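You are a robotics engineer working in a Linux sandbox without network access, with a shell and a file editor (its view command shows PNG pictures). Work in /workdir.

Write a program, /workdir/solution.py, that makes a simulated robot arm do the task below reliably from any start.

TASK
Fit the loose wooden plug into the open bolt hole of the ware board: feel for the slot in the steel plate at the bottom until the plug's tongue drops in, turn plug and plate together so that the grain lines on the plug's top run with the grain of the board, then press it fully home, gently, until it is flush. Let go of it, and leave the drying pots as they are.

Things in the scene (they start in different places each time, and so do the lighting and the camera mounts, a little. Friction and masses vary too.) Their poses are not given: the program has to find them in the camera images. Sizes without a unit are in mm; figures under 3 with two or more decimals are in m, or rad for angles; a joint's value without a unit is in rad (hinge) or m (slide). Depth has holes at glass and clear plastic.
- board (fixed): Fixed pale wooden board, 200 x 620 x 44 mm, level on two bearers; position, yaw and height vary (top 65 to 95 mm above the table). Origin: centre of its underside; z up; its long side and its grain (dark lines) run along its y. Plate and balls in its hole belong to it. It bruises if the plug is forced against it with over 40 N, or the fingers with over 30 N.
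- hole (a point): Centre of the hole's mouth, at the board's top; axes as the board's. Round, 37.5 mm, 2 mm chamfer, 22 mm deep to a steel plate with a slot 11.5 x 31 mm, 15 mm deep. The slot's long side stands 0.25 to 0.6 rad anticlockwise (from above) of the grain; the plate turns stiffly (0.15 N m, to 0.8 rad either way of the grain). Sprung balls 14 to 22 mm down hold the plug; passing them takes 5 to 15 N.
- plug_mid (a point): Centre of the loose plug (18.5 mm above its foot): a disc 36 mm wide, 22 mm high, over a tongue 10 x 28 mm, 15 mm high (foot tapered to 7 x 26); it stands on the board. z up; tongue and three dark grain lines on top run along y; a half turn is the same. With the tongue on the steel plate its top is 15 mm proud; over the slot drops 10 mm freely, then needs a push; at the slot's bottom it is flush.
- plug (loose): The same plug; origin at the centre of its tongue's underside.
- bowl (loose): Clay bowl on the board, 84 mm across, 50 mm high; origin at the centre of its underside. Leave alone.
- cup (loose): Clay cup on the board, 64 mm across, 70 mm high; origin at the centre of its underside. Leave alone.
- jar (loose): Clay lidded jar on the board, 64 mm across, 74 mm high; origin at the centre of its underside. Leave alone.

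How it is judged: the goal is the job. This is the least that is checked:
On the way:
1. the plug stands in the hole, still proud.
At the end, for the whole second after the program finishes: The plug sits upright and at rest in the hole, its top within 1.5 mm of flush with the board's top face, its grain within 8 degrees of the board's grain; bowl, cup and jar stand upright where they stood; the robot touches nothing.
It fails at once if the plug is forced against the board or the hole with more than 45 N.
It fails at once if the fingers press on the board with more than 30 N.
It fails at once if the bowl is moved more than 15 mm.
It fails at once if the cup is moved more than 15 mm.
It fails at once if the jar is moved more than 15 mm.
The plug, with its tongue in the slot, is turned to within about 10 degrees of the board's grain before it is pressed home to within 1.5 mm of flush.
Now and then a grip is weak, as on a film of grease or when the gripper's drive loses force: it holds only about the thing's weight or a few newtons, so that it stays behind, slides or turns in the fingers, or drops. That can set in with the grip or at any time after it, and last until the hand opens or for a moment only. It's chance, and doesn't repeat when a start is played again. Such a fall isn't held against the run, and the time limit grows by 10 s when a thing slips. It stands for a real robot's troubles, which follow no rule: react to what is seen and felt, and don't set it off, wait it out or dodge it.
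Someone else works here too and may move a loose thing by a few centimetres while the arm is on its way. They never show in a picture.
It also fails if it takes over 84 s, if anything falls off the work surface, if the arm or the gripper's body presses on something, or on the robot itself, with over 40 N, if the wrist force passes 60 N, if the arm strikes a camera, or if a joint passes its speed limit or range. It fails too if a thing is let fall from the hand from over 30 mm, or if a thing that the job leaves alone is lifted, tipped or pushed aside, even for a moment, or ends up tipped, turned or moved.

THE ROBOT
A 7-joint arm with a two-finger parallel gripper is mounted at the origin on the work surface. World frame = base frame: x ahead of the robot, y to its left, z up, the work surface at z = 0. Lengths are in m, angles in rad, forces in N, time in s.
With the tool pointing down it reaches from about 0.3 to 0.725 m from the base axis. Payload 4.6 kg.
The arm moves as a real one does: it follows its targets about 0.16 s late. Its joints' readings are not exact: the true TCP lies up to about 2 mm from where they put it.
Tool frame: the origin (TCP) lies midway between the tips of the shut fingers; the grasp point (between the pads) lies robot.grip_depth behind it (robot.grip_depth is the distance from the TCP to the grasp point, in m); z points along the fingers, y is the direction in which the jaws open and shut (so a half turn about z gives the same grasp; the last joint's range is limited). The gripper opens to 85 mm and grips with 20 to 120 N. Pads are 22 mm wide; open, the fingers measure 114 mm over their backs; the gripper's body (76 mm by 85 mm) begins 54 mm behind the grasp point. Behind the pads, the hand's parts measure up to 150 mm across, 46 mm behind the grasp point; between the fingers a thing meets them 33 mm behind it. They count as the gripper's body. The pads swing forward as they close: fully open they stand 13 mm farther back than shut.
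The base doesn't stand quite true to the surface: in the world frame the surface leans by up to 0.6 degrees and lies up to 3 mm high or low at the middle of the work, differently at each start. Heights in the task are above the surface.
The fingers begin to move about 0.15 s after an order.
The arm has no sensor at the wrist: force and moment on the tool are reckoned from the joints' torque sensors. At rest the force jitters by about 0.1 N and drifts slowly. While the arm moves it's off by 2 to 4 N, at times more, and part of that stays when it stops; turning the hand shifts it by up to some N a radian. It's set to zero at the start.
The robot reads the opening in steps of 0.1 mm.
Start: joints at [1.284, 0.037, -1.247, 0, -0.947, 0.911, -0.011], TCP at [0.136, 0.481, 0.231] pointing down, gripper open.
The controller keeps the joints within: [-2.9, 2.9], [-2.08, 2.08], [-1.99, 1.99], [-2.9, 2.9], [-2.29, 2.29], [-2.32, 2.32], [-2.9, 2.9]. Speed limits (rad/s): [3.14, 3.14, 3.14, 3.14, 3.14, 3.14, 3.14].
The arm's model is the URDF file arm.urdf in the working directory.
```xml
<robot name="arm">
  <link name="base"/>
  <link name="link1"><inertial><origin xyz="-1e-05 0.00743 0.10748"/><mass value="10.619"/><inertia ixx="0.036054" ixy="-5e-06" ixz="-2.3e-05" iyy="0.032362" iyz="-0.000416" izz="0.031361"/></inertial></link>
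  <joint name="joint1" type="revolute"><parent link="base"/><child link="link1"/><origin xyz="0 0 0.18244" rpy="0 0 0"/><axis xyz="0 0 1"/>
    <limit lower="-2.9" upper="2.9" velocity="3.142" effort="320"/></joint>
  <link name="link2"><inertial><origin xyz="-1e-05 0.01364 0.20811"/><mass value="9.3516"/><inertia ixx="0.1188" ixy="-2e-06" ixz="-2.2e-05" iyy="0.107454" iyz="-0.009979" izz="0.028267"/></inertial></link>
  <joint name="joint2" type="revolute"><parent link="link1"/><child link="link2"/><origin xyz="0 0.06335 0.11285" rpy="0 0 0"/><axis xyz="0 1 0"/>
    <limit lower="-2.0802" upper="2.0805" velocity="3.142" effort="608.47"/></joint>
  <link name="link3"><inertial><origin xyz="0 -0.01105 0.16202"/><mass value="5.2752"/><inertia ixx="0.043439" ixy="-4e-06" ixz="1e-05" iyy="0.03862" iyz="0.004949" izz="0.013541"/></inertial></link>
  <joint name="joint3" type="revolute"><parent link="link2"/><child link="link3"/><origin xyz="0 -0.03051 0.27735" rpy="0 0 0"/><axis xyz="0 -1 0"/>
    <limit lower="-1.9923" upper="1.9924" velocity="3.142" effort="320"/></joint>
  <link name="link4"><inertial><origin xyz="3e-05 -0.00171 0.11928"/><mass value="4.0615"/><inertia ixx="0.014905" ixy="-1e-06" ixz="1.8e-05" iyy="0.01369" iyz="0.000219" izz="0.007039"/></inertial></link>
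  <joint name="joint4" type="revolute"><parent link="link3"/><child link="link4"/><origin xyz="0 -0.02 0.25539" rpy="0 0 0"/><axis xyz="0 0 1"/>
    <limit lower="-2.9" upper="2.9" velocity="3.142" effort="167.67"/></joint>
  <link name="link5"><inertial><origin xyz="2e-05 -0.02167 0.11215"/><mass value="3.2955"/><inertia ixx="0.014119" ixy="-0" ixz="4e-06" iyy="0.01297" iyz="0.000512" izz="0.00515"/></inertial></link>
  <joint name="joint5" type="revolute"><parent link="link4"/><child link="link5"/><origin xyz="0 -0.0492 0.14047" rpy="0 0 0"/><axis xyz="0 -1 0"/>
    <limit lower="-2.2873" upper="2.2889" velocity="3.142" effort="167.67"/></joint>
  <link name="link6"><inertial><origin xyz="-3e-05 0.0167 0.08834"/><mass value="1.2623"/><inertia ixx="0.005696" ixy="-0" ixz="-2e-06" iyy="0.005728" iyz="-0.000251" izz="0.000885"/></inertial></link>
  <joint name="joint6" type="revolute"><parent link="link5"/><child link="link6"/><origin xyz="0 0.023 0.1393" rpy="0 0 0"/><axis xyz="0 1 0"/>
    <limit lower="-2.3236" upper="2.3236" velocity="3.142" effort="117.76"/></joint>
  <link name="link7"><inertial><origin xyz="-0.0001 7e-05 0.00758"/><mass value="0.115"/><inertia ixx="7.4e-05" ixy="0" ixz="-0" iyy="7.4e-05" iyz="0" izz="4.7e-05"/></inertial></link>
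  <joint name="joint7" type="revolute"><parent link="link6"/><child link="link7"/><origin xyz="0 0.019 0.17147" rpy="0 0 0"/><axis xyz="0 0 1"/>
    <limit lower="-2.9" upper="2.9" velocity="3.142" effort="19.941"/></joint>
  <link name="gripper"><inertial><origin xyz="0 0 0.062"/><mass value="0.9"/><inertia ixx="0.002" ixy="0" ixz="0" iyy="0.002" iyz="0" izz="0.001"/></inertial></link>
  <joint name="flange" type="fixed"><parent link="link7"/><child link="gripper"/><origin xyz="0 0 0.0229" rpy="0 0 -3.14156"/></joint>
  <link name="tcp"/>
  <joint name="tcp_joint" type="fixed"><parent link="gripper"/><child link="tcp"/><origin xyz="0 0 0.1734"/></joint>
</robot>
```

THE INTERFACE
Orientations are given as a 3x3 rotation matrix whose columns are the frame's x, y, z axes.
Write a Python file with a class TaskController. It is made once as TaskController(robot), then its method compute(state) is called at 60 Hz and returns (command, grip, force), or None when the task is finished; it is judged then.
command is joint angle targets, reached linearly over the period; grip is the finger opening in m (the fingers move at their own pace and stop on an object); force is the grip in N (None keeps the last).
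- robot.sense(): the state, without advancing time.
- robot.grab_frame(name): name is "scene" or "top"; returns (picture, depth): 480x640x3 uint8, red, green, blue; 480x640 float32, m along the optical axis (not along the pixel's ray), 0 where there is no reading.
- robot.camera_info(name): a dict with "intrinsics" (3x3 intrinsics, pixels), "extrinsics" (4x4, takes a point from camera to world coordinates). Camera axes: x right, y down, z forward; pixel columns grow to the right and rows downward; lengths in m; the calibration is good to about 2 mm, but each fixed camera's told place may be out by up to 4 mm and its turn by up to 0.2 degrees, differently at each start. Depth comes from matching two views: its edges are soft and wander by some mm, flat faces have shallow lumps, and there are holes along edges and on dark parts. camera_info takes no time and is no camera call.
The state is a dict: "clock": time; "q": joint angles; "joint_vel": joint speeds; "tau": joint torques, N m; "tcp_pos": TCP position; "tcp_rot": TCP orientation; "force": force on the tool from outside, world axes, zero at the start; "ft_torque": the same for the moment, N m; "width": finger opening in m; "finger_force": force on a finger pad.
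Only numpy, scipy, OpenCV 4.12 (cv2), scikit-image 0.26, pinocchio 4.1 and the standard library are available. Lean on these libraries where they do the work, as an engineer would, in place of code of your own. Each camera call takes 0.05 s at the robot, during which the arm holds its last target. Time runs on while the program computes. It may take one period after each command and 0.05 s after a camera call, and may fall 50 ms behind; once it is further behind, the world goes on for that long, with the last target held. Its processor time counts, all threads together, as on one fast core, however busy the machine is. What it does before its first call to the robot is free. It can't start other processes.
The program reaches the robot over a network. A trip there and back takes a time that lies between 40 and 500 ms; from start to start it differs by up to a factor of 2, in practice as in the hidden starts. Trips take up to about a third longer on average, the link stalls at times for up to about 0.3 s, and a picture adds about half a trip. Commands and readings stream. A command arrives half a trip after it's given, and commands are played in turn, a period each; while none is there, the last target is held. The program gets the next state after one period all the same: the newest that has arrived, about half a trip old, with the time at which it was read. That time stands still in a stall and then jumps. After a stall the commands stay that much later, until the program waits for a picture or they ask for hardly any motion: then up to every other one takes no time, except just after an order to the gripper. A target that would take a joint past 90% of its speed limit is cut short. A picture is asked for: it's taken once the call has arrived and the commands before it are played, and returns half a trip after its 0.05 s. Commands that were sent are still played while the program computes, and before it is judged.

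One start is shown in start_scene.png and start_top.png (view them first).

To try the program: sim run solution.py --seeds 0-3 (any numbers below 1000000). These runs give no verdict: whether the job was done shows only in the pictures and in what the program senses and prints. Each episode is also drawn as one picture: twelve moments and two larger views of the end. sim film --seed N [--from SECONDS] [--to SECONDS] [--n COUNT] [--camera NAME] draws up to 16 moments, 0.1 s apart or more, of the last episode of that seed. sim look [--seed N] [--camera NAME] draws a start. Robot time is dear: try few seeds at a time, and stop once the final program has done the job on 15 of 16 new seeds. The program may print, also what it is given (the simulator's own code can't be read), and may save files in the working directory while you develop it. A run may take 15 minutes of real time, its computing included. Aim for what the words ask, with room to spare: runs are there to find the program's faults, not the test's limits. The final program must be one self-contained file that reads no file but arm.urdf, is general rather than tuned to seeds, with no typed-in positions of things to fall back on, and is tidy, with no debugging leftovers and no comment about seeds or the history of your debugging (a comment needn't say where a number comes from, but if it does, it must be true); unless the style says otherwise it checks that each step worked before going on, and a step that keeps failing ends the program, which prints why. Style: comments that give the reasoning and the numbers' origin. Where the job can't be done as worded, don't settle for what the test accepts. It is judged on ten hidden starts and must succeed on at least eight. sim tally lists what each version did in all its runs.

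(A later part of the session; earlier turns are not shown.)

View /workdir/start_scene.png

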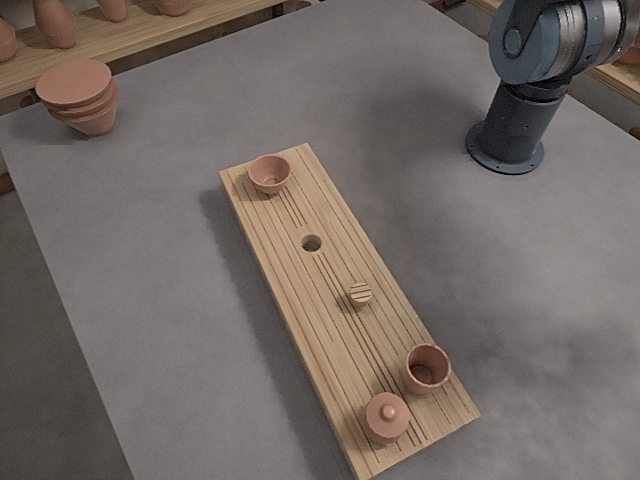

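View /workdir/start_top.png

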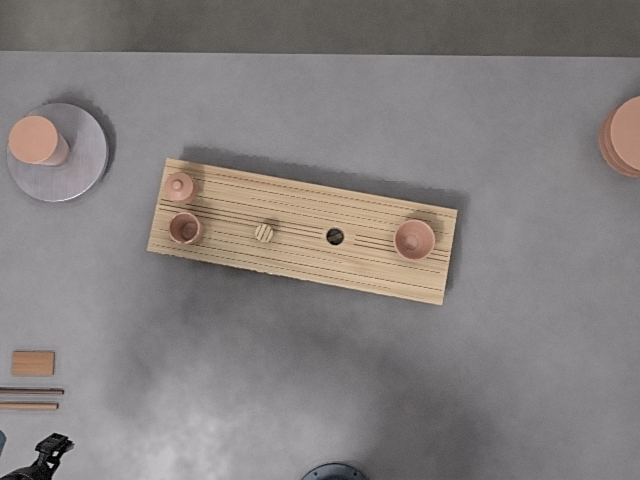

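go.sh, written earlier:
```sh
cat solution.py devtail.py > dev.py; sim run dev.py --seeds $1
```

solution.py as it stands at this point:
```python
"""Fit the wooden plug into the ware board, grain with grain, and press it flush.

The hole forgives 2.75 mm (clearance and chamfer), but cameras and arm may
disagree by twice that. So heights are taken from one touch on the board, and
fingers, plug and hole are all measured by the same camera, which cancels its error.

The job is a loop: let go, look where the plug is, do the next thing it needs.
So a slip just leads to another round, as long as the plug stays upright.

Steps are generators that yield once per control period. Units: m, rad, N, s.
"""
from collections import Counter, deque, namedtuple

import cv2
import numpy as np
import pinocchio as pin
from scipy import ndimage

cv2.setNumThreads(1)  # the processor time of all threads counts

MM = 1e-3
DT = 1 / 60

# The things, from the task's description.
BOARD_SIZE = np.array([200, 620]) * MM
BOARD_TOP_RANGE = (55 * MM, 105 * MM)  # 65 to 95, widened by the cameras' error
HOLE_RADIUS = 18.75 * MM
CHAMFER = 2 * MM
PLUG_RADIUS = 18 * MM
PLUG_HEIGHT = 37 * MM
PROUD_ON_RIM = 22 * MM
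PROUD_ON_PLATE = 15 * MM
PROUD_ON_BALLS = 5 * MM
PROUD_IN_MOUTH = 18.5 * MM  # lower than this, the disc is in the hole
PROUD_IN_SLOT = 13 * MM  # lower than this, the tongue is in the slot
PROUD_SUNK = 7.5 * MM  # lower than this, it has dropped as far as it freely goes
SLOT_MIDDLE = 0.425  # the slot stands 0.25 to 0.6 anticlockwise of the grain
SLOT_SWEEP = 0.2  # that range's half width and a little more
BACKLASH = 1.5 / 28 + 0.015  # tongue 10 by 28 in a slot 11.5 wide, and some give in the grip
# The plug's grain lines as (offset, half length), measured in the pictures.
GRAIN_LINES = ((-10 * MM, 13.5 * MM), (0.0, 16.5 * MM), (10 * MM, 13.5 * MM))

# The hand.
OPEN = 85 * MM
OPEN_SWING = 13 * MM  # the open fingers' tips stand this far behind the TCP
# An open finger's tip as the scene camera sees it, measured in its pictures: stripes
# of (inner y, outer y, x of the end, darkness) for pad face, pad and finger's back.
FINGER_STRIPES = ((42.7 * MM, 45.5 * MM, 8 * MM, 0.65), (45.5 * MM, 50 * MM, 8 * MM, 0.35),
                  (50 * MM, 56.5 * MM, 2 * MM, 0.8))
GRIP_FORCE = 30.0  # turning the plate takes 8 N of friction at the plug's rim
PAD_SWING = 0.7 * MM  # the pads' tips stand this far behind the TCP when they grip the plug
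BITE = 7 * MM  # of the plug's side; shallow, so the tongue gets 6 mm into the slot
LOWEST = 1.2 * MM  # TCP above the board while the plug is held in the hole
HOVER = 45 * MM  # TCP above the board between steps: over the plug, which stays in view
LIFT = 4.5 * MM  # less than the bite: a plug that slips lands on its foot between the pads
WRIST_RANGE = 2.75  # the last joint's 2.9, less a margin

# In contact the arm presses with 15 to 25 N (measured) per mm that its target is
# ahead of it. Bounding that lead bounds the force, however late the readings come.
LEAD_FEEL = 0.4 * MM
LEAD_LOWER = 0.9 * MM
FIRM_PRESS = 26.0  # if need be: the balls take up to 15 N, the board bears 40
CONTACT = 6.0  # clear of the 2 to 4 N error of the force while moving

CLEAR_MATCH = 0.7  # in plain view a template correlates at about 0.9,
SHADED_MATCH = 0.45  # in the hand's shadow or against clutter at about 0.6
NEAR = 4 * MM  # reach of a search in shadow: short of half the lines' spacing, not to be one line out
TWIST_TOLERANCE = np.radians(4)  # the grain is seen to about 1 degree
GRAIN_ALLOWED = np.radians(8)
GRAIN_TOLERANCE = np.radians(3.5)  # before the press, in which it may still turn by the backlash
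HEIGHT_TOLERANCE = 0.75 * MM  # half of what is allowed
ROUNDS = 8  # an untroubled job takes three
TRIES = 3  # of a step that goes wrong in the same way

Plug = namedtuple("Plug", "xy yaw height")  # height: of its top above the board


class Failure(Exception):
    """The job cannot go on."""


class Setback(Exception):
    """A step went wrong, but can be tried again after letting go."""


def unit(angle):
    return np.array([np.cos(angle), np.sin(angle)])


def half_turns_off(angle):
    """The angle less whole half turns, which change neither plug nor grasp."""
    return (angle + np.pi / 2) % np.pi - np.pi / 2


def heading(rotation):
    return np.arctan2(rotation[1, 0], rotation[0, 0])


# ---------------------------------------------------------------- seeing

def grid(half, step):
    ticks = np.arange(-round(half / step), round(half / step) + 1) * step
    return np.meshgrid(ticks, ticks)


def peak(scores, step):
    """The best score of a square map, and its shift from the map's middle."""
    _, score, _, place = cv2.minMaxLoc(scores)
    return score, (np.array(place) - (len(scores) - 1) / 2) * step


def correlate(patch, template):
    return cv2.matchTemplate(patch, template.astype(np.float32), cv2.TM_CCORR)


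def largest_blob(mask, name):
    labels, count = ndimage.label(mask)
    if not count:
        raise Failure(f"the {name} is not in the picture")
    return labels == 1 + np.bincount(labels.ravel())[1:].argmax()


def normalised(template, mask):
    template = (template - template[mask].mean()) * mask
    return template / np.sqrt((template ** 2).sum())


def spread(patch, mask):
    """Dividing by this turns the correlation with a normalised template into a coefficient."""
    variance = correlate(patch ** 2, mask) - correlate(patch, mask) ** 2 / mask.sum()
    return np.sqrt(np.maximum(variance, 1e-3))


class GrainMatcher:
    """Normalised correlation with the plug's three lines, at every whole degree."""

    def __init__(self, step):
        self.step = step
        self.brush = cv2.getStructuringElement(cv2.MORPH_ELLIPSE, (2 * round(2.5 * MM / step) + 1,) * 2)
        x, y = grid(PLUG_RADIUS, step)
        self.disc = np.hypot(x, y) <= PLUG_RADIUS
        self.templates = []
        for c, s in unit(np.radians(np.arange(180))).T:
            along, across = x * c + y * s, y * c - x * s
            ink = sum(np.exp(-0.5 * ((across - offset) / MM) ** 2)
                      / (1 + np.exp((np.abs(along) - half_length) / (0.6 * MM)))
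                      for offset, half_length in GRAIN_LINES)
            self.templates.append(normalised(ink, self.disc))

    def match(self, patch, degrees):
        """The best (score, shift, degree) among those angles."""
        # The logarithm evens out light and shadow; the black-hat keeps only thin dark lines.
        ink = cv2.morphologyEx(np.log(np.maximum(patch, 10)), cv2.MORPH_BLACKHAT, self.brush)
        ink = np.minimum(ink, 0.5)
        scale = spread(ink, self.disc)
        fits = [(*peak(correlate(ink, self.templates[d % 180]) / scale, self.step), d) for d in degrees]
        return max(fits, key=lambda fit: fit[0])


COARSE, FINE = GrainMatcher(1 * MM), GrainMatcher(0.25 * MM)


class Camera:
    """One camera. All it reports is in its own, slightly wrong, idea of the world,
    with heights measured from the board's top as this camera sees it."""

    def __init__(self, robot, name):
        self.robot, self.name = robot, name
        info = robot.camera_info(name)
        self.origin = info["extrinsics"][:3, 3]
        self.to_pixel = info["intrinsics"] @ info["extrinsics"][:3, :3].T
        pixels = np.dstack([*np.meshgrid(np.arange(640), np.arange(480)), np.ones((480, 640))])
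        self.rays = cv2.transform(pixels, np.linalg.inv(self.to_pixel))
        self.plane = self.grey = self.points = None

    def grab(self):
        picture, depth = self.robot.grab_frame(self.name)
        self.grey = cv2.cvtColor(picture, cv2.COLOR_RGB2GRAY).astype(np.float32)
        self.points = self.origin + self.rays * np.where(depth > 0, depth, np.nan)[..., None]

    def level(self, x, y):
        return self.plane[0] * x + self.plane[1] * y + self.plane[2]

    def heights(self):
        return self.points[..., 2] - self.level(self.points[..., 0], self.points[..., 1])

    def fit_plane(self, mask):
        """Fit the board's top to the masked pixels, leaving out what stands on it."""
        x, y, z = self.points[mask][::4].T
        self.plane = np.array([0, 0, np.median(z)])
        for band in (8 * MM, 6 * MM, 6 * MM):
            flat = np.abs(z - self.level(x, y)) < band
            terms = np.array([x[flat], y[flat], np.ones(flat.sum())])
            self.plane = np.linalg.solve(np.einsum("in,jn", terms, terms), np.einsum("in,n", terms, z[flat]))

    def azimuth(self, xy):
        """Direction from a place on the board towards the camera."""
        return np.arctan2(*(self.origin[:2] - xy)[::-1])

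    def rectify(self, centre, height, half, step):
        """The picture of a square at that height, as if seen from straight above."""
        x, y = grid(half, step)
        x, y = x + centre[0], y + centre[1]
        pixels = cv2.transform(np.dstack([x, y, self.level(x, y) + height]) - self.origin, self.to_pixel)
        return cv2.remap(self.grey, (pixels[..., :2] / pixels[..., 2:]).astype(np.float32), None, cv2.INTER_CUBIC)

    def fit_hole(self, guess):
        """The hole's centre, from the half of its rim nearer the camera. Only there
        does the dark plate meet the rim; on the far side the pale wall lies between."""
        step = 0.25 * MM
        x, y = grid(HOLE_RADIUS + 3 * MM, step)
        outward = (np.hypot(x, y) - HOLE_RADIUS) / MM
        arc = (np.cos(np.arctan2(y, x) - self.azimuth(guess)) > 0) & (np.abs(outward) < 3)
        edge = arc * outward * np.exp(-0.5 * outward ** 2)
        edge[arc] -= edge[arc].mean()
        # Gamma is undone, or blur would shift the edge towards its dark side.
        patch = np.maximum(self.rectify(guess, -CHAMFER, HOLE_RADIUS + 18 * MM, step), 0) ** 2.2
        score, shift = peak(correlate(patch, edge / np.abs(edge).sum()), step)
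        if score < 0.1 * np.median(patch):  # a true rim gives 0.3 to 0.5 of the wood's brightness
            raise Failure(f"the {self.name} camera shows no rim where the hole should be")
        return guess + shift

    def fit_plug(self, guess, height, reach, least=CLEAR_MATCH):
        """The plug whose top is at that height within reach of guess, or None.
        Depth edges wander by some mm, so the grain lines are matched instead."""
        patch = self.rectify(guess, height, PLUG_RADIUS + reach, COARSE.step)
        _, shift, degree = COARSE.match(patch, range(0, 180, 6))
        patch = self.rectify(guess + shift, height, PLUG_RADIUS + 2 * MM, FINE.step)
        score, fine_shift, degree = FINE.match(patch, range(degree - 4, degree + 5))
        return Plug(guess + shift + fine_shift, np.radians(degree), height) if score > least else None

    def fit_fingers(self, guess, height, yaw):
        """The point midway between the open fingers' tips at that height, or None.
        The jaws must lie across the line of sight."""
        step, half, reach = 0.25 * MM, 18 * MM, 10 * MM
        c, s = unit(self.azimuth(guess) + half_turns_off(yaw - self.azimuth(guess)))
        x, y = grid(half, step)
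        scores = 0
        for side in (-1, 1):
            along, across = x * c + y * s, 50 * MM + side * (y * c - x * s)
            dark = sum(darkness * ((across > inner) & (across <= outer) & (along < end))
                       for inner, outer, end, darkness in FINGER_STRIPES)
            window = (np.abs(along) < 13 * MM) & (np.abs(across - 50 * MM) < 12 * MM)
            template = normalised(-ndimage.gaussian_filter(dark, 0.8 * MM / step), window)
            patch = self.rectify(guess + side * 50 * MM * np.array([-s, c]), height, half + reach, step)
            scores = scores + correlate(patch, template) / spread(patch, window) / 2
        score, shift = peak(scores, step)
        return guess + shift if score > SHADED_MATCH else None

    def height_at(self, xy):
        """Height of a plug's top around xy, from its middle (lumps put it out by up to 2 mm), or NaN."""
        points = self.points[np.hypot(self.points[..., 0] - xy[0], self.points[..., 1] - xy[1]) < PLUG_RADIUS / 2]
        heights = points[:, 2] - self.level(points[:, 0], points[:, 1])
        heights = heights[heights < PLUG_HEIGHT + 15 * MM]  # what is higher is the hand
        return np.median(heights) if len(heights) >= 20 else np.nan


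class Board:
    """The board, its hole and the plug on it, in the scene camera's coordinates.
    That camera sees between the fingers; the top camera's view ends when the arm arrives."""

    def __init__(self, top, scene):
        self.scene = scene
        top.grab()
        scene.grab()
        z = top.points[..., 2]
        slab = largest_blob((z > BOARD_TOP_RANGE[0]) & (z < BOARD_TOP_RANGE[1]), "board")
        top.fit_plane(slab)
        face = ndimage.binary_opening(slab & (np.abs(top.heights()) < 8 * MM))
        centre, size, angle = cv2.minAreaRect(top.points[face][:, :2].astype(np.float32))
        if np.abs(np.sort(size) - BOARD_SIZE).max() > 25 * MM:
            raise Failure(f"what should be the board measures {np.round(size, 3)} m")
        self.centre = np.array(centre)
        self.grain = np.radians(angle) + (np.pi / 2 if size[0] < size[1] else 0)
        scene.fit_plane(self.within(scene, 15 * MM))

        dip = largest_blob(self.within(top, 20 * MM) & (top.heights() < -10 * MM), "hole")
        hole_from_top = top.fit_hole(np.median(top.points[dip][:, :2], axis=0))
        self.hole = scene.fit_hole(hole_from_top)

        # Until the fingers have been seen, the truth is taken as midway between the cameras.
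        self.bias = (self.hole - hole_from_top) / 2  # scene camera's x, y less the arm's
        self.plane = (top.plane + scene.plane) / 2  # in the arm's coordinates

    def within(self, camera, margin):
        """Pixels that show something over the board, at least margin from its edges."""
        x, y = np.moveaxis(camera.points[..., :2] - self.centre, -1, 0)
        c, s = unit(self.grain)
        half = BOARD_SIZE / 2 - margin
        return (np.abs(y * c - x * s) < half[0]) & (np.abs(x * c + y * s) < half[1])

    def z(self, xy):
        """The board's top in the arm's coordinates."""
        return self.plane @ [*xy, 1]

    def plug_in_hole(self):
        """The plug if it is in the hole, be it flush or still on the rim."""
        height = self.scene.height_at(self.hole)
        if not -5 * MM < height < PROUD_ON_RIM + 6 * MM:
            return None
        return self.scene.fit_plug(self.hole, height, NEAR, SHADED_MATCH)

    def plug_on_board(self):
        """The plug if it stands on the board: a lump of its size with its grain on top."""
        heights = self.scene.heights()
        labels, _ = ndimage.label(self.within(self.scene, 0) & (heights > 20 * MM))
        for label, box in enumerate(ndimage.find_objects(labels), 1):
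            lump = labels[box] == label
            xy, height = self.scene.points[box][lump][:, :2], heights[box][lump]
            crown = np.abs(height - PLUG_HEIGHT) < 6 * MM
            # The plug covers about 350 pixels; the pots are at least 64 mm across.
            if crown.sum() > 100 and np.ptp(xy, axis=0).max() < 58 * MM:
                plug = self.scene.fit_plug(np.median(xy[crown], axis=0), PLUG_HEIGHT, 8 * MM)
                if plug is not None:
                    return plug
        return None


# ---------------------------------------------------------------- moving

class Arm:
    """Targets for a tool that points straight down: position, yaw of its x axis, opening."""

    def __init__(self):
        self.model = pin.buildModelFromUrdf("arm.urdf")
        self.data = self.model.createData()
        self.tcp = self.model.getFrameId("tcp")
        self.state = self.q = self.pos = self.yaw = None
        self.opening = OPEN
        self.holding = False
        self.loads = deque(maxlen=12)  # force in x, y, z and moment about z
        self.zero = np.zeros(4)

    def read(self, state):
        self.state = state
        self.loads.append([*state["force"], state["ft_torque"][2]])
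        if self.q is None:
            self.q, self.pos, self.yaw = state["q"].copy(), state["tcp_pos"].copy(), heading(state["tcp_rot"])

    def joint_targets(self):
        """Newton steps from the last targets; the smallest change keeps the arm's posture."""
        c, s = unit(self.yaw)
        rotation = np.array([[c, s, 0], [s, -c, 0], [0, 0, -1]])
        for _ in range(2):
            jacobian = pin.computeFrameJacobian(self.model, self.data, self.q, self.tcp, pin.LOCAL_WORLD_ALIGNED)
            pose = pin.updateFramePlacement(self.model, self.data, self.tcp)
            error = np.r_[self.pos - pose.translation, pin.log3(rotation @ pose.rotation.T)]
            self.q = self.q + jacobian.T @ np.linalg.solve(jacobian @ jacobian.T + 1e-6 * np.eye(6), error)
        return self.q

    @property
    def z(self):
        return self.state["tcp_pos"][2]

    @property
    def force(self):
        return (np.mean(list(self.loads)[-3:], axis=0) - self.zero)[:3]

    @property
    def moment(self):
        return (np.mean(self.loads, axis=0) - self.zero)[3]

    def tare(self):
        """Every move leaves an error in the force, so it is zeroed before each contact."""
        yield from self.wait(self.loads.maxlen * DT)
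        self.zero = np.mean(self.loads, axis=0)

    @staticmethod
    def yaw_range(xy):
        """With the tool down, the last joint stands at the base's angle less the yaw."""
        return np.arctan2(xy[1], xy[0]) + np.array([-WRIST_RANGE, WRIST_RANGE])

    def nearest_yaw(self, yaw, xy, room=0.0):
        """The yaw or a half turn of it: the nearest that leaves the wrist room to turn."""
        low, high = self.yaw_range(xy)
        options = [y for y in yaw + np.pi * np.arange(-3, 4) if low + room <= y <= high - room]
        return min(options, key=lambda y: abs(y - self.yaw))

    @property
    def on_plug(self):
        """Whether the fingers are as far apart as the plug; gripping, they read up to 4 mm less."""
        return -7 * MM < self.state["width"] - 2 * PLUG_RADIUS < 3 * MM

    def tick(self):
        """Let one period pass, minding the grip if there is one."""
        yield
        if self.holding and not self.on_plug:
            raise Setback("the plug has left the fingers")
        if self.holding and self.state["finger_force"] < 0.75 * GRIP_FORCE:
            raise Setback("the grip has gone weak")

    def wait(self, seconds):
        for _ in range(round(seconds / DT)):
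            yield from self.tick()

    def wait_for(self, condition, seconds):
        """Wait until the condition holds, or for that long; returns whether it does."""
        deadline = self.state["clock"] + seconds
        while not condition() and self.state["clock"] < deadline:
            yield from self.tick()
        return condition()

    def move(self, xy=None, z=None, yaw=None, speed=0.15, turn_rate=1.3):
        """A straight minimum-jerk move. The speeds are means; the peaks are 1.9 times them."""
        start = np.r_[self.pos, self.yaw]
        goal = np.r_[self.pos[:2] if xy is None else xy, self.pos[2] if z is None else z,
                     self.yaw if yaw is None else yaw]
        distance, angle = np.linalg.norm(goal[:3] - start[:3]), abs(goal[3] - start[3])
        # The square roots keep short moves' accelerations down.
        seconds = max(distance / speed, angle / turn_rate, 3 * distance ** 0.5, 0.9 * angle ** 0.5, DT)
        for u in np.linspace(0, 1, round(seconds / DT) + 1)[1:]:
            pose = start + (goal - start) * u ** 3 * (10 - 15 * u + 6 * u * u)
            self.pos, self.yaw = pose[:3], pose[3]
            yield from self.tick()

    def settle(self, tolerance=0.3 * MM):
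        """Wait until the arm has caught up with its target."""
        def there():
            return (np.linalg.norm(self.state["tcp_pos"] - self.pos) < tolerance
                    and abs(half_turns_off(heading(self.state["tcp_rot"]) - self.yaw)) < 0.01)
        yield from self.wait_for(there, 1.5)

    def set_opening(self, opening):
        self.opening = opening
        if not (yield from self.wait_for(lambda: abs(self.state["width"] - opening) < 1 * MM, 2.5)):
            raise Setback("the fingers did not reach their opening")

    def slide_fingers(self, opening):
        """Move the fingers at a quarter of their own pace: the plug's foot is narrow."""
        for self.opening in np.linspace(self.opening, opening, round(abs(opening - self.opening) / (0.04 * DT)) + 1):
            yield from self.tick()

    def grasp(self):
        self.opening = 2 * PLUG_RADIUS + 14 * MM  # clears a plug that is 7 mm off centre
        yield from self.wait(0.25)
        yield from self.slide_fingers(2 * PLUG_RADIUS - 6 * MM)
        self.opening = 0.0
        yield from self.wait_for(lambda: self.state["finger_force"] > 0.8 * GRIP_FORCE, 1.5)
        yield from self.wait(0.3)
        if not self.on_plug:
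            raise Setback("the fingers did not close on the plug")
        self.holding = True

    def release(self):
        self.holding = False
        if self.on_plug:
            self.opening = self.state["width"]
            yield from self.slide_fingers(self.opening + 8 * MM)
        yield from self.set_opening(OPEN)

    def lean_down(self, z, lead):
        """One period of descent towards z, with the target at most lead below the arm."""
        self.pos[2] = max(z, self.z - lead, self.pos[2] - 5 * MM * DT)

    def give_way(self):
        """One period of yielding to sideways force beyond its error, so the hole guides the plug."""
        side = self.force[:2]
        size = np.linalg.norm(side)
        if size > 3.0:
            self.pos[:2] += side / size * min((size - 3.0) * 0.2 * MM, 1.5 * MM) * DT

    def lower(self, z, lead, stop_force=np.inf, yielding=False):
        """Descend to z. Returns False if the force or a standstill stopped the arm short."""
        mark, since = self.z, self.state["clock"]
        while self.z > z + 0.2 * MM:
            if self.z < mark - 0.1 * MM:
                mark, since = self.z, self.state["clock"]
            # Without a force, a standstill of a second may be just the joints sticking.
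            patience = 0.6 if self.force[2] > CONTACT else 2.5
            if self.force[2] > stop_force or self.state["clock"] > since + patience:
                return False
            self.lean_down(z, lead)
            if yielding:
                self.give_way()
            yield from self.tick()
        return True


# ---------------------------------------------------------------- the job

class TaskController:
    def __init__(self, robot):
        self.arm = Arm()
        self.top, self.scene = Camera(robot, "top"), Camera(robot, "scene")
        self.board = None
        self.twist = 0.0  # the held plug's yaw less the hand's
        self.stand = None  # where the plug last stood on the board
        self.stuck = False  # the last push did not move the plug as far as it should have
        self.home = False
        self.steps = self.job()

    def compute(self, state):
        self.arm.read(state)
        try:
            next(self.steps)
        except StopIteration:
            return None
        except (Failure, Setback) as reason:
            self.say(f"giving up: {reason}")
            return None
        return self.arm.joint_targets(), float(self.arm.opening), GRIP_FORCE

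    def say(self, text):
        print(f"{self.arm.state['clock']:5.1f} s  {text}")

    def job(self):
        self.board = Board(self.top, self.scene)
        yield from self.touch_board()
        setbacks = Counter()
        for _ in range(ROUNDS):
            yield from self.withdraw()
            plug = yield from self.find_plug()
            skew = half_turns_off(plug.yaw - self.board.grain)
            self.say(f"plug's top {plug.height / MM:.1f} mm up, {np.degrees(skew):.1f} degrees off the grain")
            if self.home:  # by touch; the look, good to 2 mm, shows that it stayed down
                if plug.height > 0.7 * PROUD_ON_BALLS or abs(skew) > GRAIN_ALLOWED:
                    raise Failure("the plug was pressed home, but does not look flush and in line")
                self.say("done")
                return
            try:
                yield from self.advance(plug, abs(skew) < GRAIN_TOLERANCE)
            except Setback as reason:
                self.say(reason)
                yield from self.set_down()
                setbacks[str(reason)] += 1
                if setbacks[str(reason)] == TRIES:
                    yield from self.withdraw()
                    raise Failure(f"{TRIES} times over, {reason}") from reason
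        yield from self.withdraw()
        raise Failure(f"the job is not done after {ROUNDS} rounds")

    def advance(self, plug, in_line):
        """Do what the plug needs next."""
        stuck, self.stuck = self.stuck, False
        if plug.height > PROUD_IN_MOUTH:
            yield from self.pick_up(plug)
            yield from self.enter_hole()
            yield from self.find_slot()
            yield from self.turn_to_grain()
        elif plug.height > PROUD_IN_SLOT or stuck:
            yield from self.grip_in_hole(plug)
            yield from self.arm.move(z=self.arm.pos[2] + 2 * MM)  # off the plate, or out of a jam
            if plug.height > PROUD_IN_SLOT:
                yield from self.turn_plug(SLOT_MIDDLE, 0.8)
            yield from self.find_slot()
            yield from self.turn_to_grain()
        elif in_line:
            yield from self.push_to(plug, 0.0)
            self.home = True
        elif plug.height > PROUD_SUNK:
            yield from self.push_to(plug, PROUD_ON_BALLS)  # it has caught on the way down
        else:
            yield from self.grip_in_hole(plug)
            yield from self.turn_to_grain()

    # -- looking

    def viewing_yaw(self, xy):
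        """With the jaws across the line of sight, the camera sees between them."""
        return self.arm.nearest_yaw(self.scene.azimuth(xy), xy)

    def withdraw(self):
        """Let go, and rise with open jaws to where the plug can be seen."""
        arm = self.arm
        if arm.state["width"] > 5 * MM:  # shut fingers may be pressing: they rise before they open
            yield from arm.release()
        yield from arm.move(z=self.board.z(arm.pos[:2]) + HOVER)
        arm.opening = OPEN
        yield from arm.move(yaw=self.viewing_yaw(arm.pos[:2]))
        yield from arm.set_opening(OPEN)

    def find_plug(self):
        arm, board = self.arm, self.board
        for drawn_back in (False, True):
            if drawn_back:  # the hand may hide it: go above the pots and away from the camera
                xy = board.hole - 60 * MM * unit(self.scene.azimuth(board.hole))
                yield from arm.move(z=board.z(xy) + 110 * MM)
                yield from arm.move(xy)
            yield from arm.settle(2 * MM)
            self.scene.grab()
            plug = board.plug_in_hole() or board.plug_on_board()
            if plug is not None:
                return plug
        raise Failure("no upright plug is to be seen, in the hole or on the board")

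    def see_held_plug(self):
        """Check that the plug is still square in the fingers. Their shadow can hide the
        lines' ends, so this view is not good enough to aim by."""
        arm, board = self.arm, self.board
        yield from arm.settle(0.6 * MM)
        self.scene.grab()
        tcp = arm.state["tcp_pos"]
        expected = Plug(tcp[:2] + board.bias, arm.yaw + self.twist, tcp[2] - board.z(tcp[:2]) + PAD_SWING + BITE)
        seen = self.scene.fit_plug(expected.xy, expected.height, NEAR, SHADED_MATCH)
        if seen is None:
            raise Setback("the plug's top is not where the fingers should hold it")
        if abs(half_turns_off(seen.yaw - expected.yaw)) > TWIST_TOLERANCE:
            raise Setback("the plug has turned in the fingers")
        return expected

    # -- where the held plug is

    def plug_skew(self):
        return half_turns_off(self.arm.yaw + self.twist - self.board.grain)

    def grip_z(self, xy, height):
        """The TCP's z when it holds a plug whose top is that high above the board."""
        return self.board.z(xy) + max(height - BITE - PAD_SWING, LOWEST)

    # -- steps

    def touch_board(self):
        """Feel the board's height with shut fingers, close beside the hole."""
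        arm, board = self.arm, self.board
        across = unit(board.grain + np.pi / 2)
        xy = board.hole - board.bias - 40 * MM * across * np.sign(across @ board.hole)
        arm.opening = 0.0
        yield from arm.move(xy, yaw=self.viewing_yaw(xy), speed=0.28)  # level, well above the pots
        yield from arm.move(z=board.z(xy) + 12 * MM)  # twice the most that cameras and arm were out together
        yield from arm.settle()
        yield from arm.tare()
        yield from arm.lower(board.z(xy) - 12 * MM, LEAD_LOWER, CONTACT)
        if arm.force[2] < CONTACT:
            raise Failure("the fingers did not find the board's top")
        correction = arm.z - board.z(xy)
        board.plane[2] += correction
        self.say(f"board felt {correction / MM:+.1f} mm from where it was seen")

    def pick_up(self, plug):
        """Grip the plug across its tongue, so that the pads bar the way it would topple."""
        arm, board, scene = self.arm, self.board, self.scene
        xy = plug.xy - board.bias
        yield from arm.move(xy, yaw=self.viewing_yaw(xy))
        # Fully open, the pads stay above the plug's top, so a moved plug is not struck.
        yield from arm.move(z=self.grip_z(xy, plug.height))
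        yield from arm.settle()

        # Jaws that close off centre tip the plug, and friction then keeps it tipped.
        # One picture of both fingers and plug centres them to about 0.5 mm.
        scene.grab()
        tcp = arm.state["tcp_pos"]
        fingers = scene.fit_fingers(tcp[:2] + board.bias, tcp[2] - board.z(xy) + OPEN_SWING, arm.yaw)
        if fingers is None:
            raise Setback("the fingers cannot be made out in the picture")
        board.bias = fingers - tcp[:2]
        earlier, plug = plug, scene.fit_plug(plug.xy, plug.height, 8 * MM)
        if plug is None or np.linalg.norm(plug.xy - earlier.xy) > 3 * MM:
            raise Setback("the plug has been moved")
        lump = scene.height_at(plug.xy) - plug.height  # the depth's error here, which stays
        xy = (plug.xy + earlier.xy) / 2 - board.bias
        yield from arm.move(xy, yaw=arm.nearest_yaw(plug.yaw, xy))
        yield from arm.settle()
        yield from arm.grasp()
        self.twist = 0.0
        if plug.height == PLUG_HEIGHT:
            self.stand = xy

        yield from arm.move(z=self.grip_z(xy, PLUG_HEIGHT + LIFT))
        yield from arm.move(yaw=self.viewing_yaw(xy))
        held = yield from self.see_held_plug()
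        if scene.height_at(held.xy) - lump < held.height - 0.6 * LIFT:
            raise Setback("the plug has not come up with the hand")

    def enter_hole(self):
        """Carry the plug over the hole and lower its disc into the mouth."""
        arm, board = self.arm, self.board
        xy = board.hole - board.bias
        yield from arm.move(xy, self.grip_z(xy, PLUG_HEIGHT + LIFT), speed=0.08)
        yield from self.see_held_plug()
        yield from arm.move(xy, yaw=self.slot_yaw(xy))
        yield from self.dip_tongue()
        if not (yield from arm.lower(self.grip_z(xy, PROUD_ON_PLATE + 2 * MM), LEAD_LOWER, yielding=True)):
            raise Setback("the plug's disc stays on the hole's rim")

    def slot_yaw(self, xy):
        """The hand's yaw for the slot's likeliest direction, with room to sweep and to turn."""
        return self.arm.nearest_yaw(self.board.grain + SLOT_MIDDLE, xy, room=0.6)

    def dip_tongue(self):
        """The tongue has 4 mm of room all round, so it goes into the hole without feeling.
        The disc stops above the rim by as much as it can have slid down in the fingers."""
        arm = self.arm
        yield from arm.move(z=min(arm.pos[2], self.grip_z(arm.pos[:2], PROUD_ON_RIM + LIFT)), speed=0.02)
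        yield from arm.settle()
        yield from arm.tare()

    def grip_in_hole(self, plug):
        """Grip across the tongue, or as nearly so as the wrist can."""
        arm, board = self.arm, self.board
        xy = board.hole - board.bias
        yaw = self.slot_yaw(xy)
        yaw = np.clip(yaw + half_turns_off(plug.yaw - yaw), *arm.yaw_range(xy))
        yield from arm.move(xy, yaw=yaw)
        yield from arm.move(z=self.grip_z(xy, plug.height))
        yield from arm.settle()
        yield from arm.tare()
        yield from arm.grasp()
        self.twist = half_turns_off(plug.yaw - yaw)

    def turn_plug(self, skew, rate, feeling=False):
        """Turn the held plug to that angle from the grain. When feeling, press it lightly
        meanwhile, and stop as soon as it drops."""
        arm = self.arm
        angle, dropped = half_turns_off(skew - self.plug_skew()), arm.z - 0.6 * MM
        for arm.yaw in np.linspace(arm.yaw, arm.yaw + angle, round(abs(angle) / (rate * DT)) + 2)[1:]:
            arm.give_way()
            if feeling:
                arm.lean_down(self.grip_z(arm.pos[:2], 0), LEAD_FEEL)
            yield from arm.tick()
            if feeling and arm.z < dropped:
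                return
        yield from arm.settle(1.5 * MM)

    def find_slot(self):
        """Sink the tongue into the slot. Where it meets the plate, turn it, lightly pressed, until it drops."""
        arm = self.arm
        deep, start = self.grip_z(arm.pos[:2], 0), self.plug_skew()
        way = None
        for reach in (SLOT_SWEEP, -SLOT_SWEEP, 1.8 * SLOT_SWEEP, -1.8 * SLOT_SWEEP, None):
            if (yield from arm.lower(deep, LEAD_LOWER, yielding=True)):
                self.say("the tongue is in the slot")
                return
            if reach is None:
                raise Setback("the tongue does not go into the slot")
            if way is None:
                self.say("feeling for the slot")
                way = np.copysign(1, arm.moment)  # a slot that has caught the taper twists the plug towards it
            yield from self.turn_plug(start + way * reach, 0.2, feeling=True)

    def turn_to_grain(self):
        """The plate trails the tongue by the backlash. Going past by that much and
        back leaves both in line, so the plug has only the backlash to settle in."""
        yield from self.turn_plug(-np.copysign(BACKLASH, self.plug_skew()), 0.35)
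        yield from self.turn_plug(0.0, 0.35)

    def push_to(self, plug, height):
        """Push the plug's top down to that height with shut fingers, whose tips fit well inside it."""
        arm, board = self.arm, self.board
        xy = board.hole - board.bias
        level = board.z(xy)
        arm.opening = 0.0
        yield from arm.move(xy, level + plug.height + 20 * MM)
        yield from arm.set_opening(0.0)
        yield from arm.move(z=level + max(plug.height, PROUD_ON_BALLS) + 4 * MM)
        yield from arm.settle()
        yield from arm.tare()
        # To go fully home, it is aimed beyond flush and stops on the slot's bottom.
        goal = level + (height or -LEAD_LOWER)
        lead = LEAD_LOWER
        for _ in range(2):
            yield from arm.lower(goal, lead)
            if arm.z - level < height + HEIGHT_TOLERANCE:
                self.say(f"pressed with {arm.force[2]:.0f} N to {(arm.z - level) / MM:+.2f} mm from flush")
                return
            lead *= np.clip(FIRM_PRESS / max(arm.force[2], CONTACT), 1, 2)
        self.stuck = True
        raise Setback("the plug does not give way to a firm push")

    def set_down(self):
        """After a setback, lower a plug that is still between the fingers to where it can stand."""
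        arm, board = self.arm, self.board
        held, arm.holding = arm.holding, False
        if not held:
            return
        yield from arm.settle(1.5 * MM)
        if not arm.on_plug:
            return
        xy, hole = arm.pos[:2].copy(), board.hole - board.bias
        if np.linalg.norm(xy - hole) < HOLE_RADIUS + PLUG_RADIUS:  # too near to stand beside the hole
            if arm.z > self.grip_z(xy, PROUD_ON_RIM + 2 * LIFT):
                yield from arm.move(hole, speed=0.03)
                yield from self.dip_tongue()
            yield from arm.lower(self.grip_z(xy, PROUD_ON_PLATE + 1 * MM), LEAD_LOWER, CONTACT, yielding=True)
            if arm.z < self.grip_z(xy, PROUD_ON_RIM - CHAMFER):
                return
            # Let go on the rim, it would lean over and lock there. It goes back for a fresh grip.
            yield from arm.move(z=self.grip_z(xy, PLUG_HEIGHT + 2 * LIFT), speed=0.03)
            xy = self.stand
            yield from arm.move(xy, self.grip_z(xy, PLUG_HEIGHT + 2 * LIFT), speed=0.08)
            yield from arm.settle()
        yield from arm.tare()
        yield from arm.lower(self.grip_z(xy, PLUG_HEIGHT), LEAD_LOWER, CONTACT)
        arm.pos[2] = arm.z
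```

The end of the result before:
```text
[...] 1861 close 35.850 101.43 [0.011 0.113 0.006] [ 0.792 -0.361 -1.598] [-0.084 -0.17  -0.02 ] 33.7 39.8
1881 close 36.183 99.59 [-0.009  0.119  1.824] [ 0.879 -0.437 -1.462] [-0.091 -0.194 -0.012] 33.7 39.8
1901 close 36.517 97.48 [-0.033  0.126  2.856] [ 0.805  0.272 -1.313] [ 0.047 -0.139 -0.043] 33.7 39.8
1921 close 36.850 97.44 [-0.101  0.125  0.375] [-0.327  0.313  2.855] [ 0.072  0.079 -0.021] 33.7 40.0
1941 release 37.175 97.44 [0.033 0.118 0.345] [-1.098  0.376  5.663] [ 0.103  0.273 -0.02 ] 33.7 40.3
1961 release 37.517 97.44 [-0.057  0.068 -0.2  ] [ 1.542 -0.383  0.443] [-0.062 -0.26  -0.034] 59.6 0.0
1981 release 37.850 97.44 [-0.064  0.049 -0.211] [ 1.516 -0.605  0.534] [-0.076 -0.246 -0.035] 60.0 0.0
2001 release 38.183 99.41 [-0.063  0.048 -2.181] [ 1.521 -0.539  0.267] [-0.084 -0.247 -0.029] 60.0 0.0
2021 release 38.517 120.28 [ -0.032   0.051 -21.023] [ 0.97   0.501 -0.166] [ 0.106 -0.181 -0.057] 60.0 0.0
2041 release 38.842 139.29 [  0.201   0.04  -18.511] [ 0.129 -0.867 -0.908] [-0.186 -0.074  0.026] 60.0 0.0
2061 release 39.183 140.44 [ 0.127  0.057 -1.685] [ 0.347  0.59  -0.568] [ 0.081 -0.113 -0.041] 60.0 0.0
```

```bash
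cd /workdir && python3 - <<'E'
import cv2,glob,numpy as np
fs=sorted(glob.glob('pics/film_*_1[01][0-9].png'),key=lambda f:f[-7:])
t=[]
for f in fs:
    im=cv2.imread(f)[675:,600:]
    c=cv2.resize(im[130:290,190:350],None,fx=2.2,fy=2.2,interpolation=cv2.INTER_CUBIC)
    cv2.putText(c,f[-7:-4],(5,22),0,0.7,(0,255,255),2); t.append(c)
cv2.imwrite('/tmp/ends.png',np.vstack([np.hstack(t[i:i+4]) for i in range(0,16,4)]))
E
sim film --seed 109 --from 7 --to 22 --n 16 --camera scene; grep -rh "has been moved" /tmp/bash_jobs.$UID/*/stdout | grep -v raise | head
```

View /tmp/ends.png

```text
picture: /workdir/pics/part_5_109.png
```

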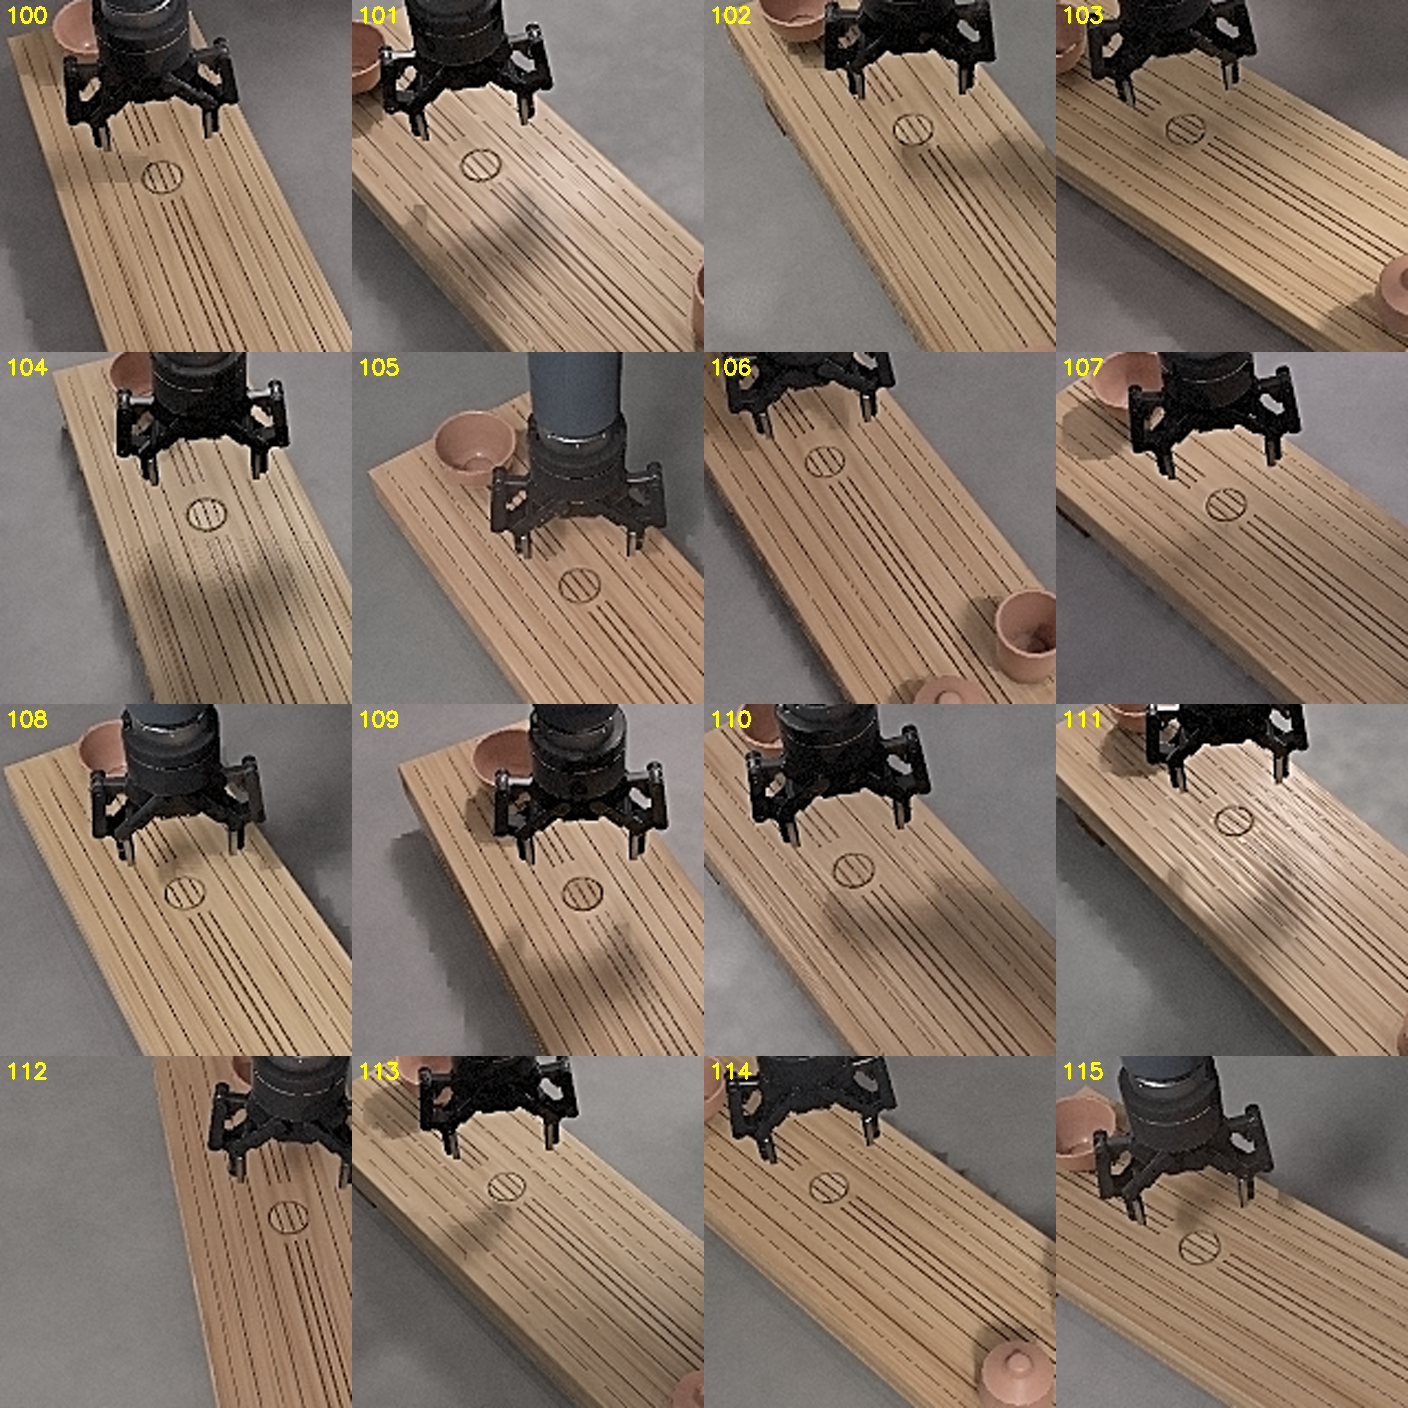

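View /workdir/pics/part_5_109.png

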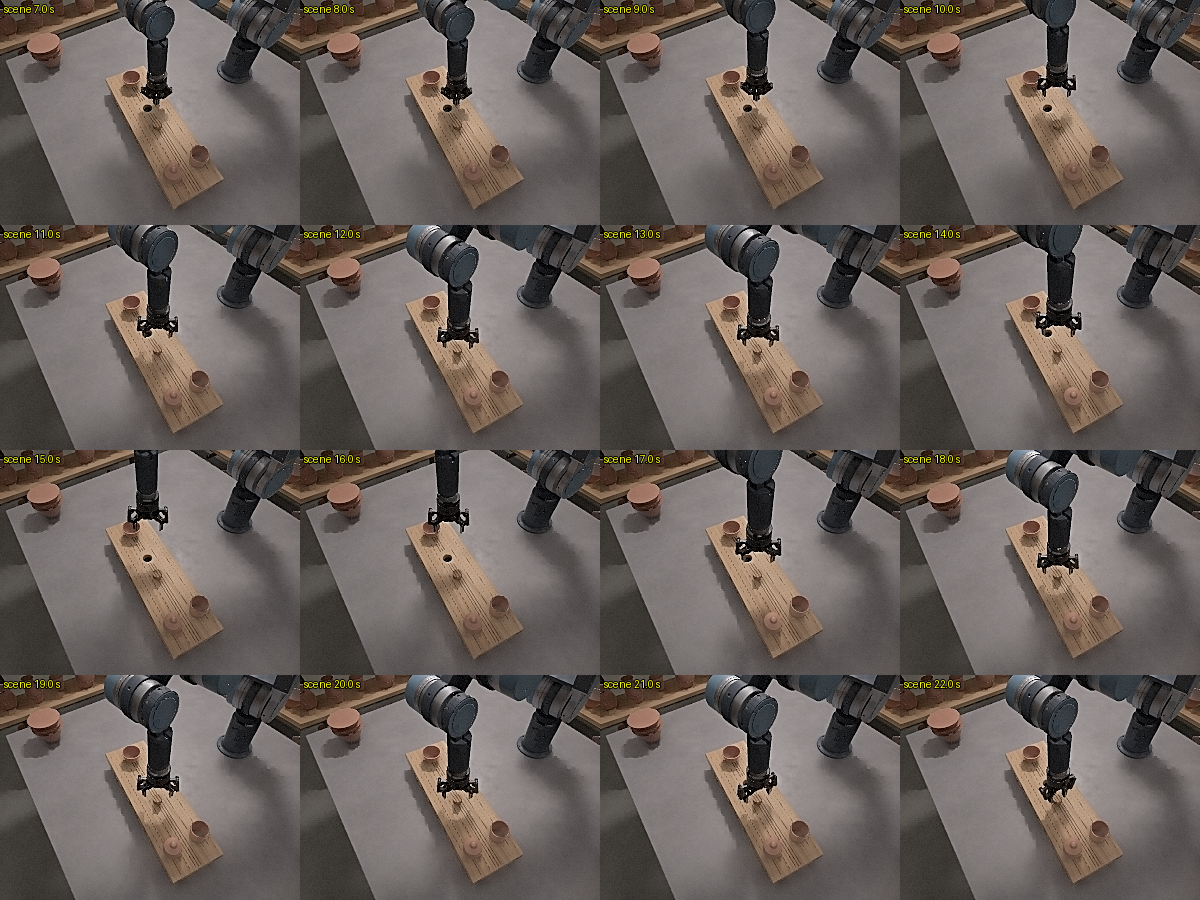

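```bash
cd /workdir && python3 - <<'E'
import cv2,numpy as np
im=cv2.imread('pics/part_5_109.png'); t=[]
for i in range(16):
    r,c=divmod(i,4)
    p=cv2.resize(im[r*225+100:r*225+150,c*300+132:c*300+182],None,fx=6,fy=6,interpolation=cv2.INTER_CUBIC)
    cv2.drawMarker(p,(150,152),(0,255,0),cv2.MARKER_CROSS,8,1)
    cv2.putText(p,f"{7+i}s",(5,22),0,0.7,(0,255,255),2); t.append(p)
cv2.imwrite('/tmp/p109.png',np.vstack([np.hstack(t[i:i+4]) for i in range(0,16,4)]))
E
mkdir -p dev && mv cap.py crop.py data dev.py dev_*.py devtail.py exp1.py fits.py go.sh inj*.py lg.py out.txt t[0-9]*.py view*.py vis.py dev/; ls; sim tally | tail -1
```

View /tmp/p109.png

```text
arm.urdf
dev
pics
solution.py
start_scene.png
start_top.png
version 15, solution.py as it stands: 16 runs, on seeds 100-115; peak wrist force 23 N, highest fall 2 mm, largest shift of a thing to be left alone 0 mm
```

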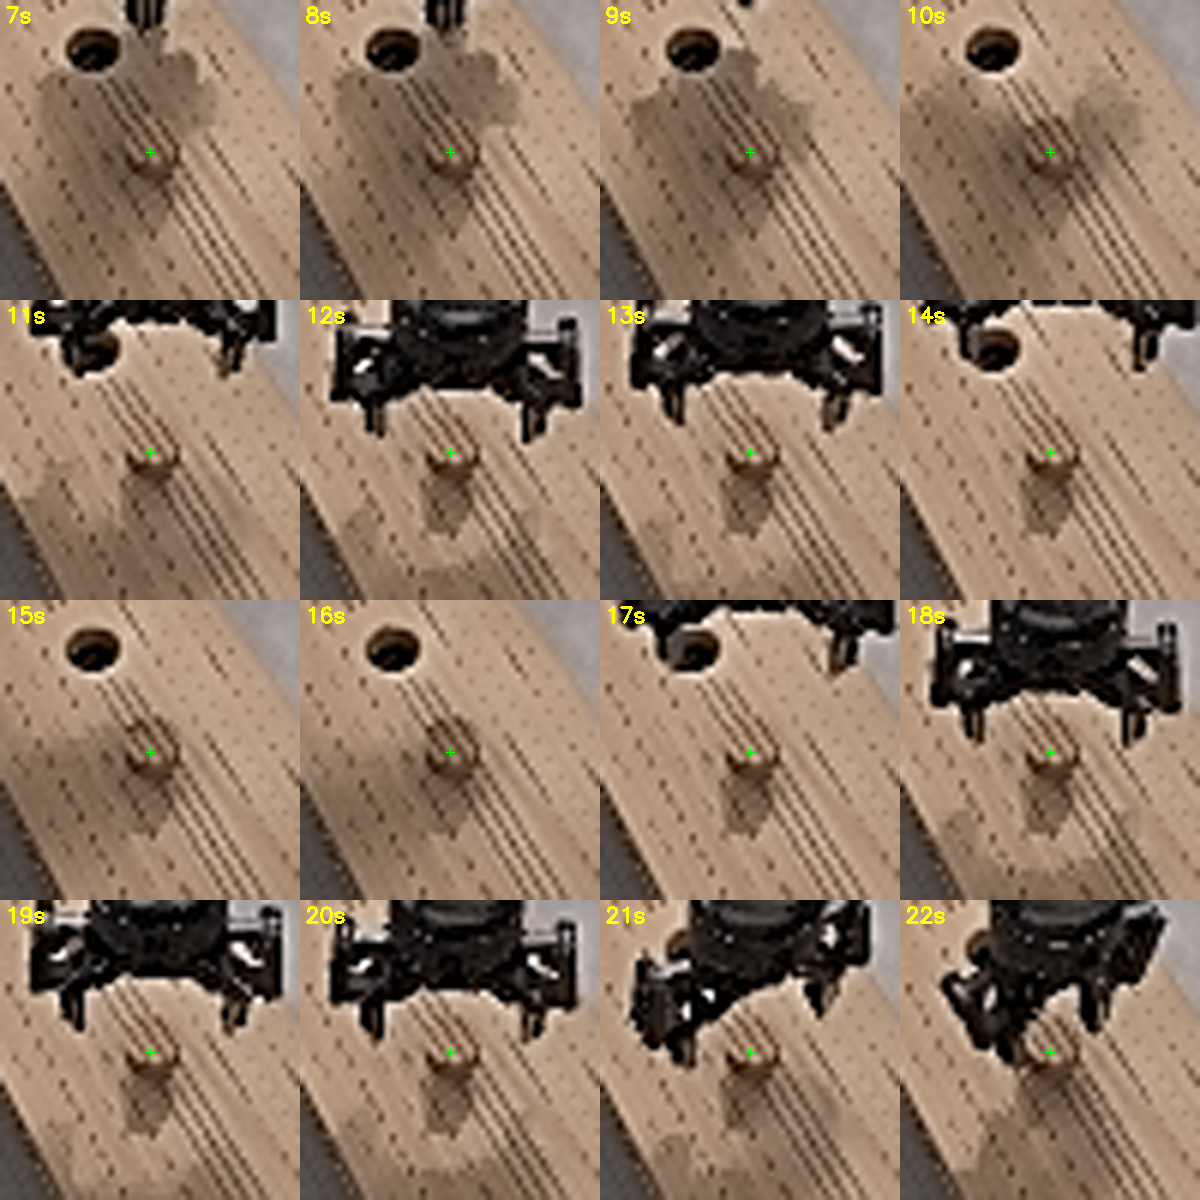

